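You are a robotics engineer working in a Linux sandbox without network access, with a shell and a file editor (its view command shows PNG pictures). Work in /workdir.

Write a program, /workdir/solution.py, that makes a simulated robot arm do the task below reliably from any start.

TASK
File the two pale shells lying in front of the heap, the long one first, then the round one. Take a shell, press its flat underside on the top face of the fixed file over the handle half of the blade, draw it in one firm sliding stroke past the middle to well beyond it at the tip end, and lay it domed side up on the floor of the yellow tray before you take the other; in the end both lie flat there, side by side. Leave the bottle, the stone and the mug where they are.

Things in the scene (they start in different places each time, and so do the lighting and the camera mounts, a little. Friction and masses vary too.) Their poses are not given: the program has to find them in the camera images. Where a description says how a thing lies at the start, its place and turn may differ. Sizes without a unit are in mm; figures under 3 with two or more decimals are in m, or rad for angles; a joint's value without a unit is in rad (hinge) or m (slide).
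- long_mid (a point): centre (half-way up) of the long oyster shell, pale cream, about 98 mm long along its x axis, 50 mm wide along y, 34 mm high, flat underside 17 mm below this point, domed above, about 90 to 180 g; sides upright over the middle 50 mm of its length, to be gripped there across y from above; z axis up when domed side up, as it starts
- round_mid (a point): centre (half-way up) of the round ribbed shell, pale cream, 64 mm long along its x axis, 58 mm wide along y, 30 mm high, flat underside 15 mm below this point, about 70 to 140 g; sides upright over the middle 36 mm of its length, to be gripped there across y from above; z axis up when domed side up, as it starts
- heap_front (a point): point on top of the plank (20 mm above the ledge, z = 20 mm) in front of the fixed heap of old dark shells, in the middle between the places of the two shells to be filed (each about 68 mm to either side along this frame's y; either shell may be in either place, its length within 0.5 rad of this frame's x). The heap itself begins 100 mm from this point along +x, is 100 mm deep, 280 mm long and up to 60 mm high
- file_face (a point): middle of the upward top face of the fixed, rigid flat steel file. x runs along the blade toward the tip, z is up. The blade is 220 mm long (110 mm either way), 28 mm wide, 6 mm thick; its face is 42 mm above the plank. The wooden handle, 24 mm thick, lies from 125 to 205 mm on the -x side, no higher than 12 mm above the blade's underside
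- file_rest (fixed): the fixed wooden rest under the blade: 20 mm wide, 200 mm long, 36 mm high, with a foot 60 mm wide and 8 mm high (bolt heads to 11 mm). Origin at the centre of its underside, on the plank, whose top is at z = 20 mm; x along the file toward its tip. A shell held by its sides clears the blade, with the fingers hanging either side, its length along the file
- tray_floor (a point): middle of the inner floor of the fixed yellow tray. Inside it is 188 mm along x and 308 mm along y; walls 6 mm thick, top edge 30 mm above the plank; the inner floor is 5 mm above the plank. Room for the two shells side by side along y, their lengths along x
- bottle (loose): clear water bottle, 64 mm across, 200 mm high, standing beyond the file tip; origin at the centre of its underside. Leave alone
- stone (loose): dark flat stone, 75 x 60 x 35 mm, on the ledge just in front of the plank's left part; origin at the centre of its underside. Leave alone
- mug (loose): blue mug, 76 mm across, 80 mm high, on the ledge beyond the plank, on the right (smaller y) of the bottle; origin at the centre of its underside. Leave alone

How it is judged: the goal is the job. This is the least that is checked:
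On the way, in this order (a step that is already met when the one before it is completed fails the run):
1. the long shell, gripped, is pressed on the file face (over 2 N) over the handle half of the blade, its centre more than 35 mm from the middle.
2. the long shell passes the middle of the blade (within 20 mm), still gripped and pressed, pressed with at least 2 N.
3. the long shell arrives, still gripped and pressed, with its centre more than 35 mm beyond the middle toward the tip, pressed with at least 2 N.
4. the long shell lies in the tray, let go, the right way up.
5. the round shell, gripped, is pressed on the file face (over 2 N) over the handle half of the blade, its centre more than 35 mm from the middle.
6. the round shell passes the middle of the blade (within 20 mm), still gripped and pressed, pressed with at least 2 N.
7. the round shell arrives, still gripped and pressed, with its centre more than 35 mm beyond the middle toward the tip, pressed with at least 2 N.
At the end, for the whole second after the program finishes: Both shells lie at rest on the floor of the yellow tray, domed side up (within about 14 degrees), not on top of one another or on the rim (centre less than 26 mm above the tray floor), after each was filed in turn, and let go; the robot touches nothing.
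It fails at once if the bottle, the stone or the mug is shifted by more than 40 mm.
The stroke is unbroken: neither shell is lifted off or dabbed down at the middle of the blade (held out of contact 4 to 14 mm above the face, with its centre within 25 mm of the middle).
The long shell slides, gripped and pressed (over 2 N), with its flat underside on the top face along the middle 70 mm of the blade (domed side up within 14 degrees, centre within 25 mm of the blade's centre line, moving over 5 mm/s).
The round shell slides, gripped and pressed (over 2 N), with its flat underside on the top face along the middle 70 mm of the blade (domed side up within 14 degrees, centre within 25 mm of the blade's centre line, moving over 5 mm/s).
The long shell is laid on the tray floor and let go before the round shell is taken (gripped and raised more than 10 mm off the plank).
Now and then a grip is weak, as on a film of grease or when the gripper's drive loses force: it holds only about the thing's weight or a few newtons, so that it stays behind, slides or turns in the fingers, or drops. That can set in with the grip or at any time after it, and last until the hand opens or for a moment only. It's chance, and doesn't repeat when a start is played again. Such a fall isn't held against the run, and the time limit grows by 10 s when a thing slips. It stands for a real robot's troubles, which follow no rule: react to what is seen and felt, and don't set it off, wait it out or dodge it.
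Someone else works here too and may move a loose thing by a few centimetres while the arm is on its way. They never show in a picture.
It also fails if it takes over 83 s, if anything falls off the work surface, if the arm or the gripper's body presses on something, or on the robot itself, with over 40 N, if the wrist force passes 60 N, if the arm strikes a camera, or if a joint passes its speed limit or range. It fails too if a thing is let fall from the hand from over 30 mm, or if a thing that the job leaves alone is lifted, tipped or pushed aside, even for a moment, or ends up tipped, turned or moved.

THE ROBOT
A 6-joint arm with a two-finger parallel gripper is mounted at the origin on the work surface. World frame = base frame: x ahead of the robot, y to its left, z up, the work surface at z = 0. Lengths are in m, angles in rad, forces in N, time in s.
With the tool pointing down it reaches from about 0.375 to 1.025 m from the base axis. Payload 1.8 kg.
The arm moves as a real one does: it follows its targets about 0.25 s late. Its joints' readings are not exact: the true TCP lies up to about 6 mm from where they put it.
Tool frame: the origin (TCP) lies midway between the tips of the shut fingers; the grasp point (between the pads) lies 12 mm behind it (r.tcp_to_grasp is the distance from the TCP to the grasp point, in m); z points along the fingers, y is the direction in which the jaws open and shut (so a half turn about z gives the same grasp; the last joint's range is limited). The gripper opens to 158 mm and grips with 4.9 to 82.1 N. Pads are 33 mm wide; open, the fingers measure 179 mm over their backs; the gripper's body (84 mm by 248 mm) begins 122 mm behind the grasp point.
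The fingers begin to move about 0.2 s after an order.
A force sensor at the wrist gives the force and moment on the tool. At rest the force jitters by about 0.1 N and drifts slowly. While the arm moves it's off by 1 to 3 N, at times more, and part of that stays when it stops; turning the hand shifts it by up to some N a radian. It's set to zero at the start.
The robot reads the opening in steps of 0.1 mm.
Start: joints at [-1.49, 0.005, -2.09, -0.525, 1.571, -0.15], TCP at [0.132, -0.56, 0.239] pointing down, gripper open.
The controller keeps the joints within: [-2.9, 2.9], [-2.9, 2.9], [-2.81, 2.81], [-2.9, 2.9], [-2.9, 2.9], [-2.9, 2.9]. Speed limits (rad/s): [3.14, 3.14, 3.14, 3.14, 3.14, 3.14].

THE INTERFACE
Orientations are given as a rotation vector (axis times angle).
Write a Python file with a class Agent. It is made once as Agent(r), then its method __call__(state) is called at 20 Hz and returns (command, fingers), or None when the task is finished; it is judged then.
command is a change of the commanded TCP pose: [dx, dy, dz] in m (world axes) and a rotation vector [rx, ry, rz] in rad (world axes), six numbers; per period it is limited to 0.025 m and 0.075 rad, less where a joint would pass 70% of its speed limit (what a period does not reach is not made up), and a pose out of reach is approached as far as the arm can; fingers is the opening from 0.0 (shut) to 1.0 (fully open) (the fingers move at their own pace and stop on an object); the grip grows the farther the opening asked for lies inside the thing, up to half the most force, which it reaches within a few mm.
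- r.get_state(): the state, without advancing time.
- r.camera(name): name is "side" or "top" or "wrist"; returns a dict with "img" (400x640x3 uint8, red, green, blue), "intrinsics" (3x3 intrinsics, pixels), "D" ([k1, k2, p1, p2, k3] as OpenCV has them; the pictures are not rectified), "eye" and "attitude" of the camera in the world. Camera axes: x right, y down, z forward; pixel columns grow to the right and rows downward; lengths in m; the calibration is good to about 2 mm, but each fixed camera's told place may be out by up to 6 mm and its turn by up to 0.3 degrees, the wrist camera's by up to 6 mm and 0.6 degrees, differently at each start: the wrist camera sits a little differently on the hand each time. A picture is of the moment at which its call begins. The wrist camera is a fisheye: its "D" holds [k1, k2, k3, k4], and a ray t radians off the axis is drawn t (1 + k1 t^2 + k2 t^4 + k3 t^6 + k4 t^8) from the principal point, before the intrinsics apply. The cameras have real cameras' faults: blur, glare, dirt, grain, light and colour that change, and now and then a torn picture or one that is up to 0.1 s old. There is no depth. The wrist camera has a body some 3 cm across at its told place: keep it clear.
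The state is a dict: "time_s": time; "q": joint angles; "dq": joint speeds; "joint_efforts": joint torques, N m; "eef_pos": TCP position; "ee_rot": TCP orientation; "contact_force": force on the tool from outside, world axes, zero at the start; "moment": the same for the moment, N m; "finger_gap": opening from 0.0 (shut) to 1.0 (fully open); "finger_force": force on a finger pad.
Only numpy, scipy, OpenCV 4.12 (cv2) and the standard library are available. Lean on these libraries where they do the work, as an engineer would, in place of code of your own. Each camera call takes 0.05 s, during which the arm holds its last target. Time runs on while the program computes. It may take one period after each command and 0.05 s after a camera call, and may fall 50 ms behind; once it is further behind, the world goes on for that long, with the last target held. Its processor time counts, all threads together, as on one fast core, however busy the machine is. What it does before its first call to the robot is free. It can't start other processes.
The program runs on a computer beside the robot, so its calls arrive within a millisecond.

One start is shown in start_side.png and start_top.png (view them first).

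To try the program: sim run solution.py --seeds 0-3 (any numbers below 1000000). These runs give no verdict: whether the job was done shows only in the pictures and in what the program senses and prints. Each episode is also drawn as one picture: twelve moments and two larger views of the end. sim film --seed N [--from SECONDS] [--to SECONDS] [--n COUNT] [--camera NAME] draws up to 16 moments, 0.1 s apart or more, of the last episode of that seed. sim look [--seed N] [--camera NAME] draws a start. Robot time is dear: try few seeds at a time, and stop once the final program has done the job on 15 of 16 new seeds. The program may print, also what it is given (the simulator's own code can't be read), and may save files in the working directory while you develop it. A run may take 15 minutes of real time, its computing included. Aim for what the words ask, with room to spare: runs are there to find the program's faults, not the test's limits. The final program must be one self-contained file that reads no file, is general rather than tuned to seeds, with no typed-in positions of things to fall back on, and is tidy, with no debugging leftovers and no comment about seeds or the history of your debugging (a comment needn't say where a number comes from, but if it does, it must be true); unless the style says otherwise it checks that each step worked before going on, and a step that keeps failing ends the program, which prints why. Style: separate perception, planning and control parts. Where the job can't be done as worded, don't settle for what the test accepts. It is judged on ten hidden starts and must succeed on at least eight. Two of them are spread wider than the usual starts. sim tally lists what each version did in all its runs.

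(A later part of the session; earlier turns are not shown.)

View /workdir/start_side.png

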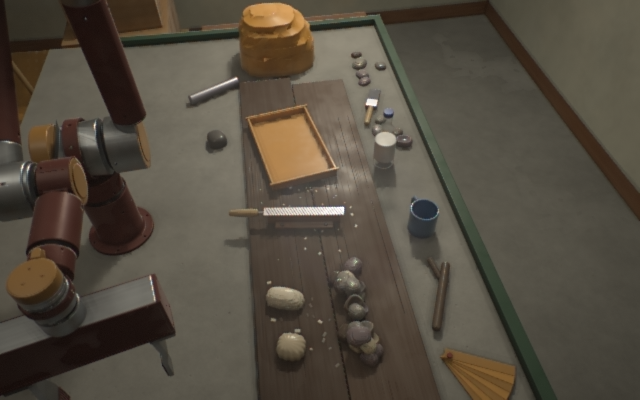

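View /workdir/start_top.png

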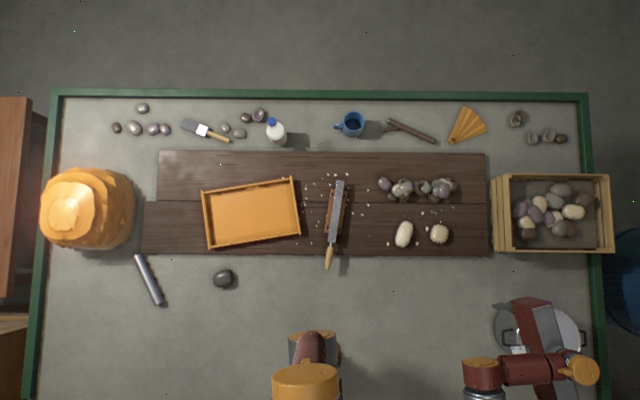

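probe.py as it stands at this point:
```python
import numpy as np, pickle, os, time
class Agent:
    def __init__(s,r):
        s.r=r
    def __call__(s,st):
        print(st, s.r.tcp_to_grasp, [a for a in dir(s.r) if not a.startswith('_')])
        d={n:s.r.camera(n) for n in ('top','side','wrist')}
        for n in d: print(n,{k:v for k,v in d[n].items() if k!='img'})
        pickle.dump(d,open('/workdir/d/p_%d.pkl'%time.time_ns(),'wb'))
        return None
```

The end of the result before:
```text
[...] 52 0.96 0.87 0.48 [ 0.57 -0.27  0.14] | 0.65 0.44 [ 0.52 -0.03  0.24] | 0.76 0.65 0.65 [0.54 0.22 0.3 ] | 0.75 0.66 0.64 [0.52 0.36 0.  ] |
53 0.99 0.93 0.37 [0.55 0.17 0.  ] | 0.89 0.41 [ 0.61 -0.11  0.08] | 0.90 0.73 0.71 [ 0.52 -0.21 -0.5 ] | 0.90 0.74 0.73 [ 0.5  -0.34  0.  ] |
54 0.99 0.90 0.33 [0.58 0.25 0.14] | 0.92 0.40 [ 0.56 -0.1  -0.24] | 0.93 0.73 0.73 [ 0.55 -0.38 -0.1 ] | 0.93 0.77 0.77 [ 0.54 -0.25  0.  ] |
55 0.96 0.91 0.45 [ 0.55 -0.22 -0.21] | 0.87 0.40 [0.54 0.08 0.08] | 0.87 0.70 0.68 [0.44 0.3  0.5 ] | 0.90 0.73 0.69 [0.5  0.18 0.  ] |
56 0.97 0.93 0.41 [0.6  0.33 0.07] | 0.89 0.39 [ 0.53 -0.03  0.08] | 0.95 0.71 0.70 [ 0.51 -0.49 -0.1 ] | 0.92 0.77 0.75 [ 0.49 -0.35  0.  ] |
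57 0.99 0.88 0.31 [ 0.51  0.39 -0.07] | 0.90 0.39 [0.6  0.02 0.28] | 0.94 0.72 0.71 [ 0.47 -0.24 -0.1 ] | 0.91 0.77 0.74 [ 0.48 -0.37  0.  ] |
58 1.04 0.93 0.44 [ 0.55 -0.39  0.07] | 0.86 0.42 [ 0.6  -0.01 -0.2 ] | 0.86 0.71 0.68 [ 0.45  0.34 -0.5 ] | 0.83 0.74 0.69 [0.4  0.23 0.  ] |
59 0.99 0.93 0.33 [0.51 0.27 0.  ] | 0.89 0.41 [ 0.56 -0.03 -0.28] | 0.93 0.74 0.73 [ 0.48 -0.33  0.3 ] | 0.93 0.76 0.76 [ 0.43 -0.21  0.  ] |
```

```bash
cd /workdir; (cat per.py; cat <<'E'
import pickle,time
def down(yaw): return Rotation.from_euler('z',yaw)*Rotation.from_euler('x',np.pi)
class Agent:
    def __init__(s,r):
        s.r=r; s.g=None; s.log=[]; s.shots=[]; s.f=1.0; s.tag=''
    def __call__(s,st):
        s.st=st
        if s.g is None:
            s.p=st['eef_pos'].copy(); s.R=Rotation.from_rotvec(st['ee_rot']); s.g=s.run()
        try: p,R=next(s.g)
        except StopIteration:
            pickle.dump((s.log,s.shots),open('/workdir/d/r_%d.pkl'%time.time_ns(),'wb')); return None
        c=np.r_[p-s.p,(R*s.R.inv()).as_rotvec()]; s.p,s.R=p.copy(),R
        s.log.append(dict(st,cmd=p.copy(),f=s.f,tag=s.tag))
        return c,s.f
    def shot(s,tag,names=('wrist',)):
        for n in names:
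            st=s.r.get_state(); d=s.r.camera(n); s.shots.append((tag,n,d,st))
        return d
    def wait(s,t):
        for _ in range(int(t*20)): yield s.p,s.R
    def move(s,p,yaw,v=0.35):
        p0=s.p.copy(); R0=s.R; p=np.array(p,float); w=(down(yaw)*R0.inv()).as_rotvec()
        n=int(max(1.5*np.linalg.norm(p-p0)/v,1.5*np.linalg.norm(w)/1.2,0.3)*20)
        pol=lambda p: np.array([np.hypot(*p[:2]),np.arctan2(p[1],p[0]),p[2]])
        for i in range(1,n+1):
            u=i/n; u=u*u*(3-2*u); q=pol(p0)*(1-u)+pol(p)*u
            yield np.array([q[0]*np.cos(q[1]),q[0]*np.sin(q[1]),q[2]]),Rotation.from_rotvec(w*u)*R0
    def run(s):
        s.shot('start',('side',)); v=View(s.shot('start',('top',)))
        tr,fi,sh=survey(v); tr,fi,rd,lg=tr[0][0],fi[0][0],sh[1][0][0],sh[0][0][0]
        print(tr,fi,lg,rd)
        for tag,p,z in (('fileH',fi,.26),('file',fi,.15),('tray',tr,.2),('pair',(lg+rd)/2*[1,1,0],.24),('round',rd,.12),('long',lg,.12)):
            s.tag=tag; yield from s.move([*p[:2],z],p[2]); yield from s.wait(.7); s.shot(tag)
        if not FULL: s.shot('end',('side','top')); return
        s.f=0.09/.158
        s.tag='low'; yield from s.move([*lg[:2],.07],lg[2]); yield from s.wait(.7); s.shot('low')
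        s.tag='down'; yield from s.move([*lg[:2],.029],lg[2],.1); yield from s.wait(.7); s.shot('down')
        s.f=0.03/.158; s.tag='grip'; yield from s.wait(1.5); s.shot('grip',('wrist','side'))
        s.tag='lift'; yield from s.move([*lg[:2],.1],lg[2],.2); yield from s.wait(.7); s.shot('lift',('wrist','side'))
        u=np.array([np.cos(fi[2]),np.sin(fi[2])])
        s.tag='carry'; yield from s.move([*(fi[:2]-.06*u),.095],fi[2]); yield from s.wait(.7); s.shot('above',('wrist','side'))
        f0=s.st['contact_force'][2]; s.tag='touch'
        while s.st['contact_force'][2]-f0<3 and s.p[2]>.055: yield s.p-[0,0,.0005],s.R
        s.tag='hold'; yield from s.wait(1.); s.shot('press',('wrist','side'))
        s.tag='stroke'
        for i in range(60): yield s.p+[*(u*.002),np.clip((s.st['contact_force'][2]-f0-8)*2e-5,-3e-4,3e-4)],s.R
        s.tag='hold2'; yield from s.wait(.7); s.shot('end',('wrist','side'))
        s.tag='lift2'; yield from s.move([*s.p[:2],.1],fi[2],.2)
        s.tag='carry2'; yield from s.move([*tr[:2],.1],tr[2]); yield from s.move([*tr[:2],.05],tr[2],.2);  yield from s.wait(.7)
        f0=s.st['contact_force'][2]; s.tag='touch2'
        while s.st['contact_force'][2]-f0<3 and s.p[2]>.02: yield s.p-[0,0,.0005],s.R
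        s.f=.09/.158; s.tag='open'; yield from s.wait(1.); s.shot('open')
        s.tag='up'; yield from s.move([*tr[:2],.13],tr[2],.2); yield from s.wait(.7); s.shot('intray',('wrist','side','top'))
FULL=True
E
) > probe.py; sim run probe.py --seeds 0; sed -i 's/^FULL=True/FULL=False/' probe.py; sim run probe.py --seeds 9; sim run probe.py --seeds 11; ls d
cat > sh.py <<'E'
import pickle,sys,glob,cv2,numpy as np
f=sorted(glob.glob('d/r_*'))[int(sys.argv[1])]
log,shots=pickle.load(open(f,'rb'))
ims=[]
for tag,n,d,st in shots:
    if len(sys.argv)>2 and n not in sys.argv[2]: continue
    im=d['img'][...,::-1].copy(); cv2.putText(im,tag,(5,20),0,.7,(0,0,255),2); ims.append(im)
while len(ims)%3: ims.append(ims[0]*0)
cv2.imwrite('d/s%s.png'%sys.argv[1],np.vstack([np.hstack(ims[i:i+3]) for i in range(0,len(ims),3)]))
E
python3 sh.py 0 wrist; python3 sh.py 1; python3 sh.py 2
```

View /workdir/d/s0.png

View /workdir/d/s1.png

View /workdir/d/s2.png

```text
seed 0: ran (36.03 s, 1.03 s of it while the program computed)
  peaks (forces smoothed over 0.04 s; joint_speed as a share of its limit): {'wrist_N': 20.44, 'joint_speed': 0.54}
  printed:
    [ 0.528  0.302 -0.21 ] [ 0.548  0.058 -0.32 ] [ 0.472 -0.106  0.3  ] [ 0.488 -0.246  0.   ]
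seed 0 drawn, picture: /workdir/pics/film_2_0.png
1 run
seed 9: ran (17.3 s, 1.0 s of it while the program computed)
  peaks (forces smoothed over 0.04 s; joint_speed as a share of its limit): {'wrist_N': 2.67, 'joint_speed': 0.22}
  printed:
    [ 0.568 -0.262 -0.21 ] [ 0.596 -0.01   0.2  ] [ 0.764 -0.302 -0.9  ] [0.496 0.338 0.   ]
seed 9 drawn, picture: /workdir/pics/film_3_9.png
1 run
seed 11: ran (16.1 s, 1.05 s of it while the program computed)
  peaks (forces smoothed over 0.04 s; joint_speed as a share of its limit): {'wrist_N': 2.67, 'joint_speed': 0.31}
  printed:
    [ 5.16000000e-01 -3.86000000e-01  6.66133815e-16] [ 0.532 -0.002 -0.24 ] [ 0.484  0.362 -0.3  ] [0.436 0.242 0.   ]
seed 11 drawn, picture: /workdir/pics/film_4_11.png
1 run
m.png
m0.png
m1.png
p_1799218496906711764.pkl
r_1799218824743129543.pkl
r_1799218835807765524.pkl
r_1799218846092188921.pkl
w.png
```

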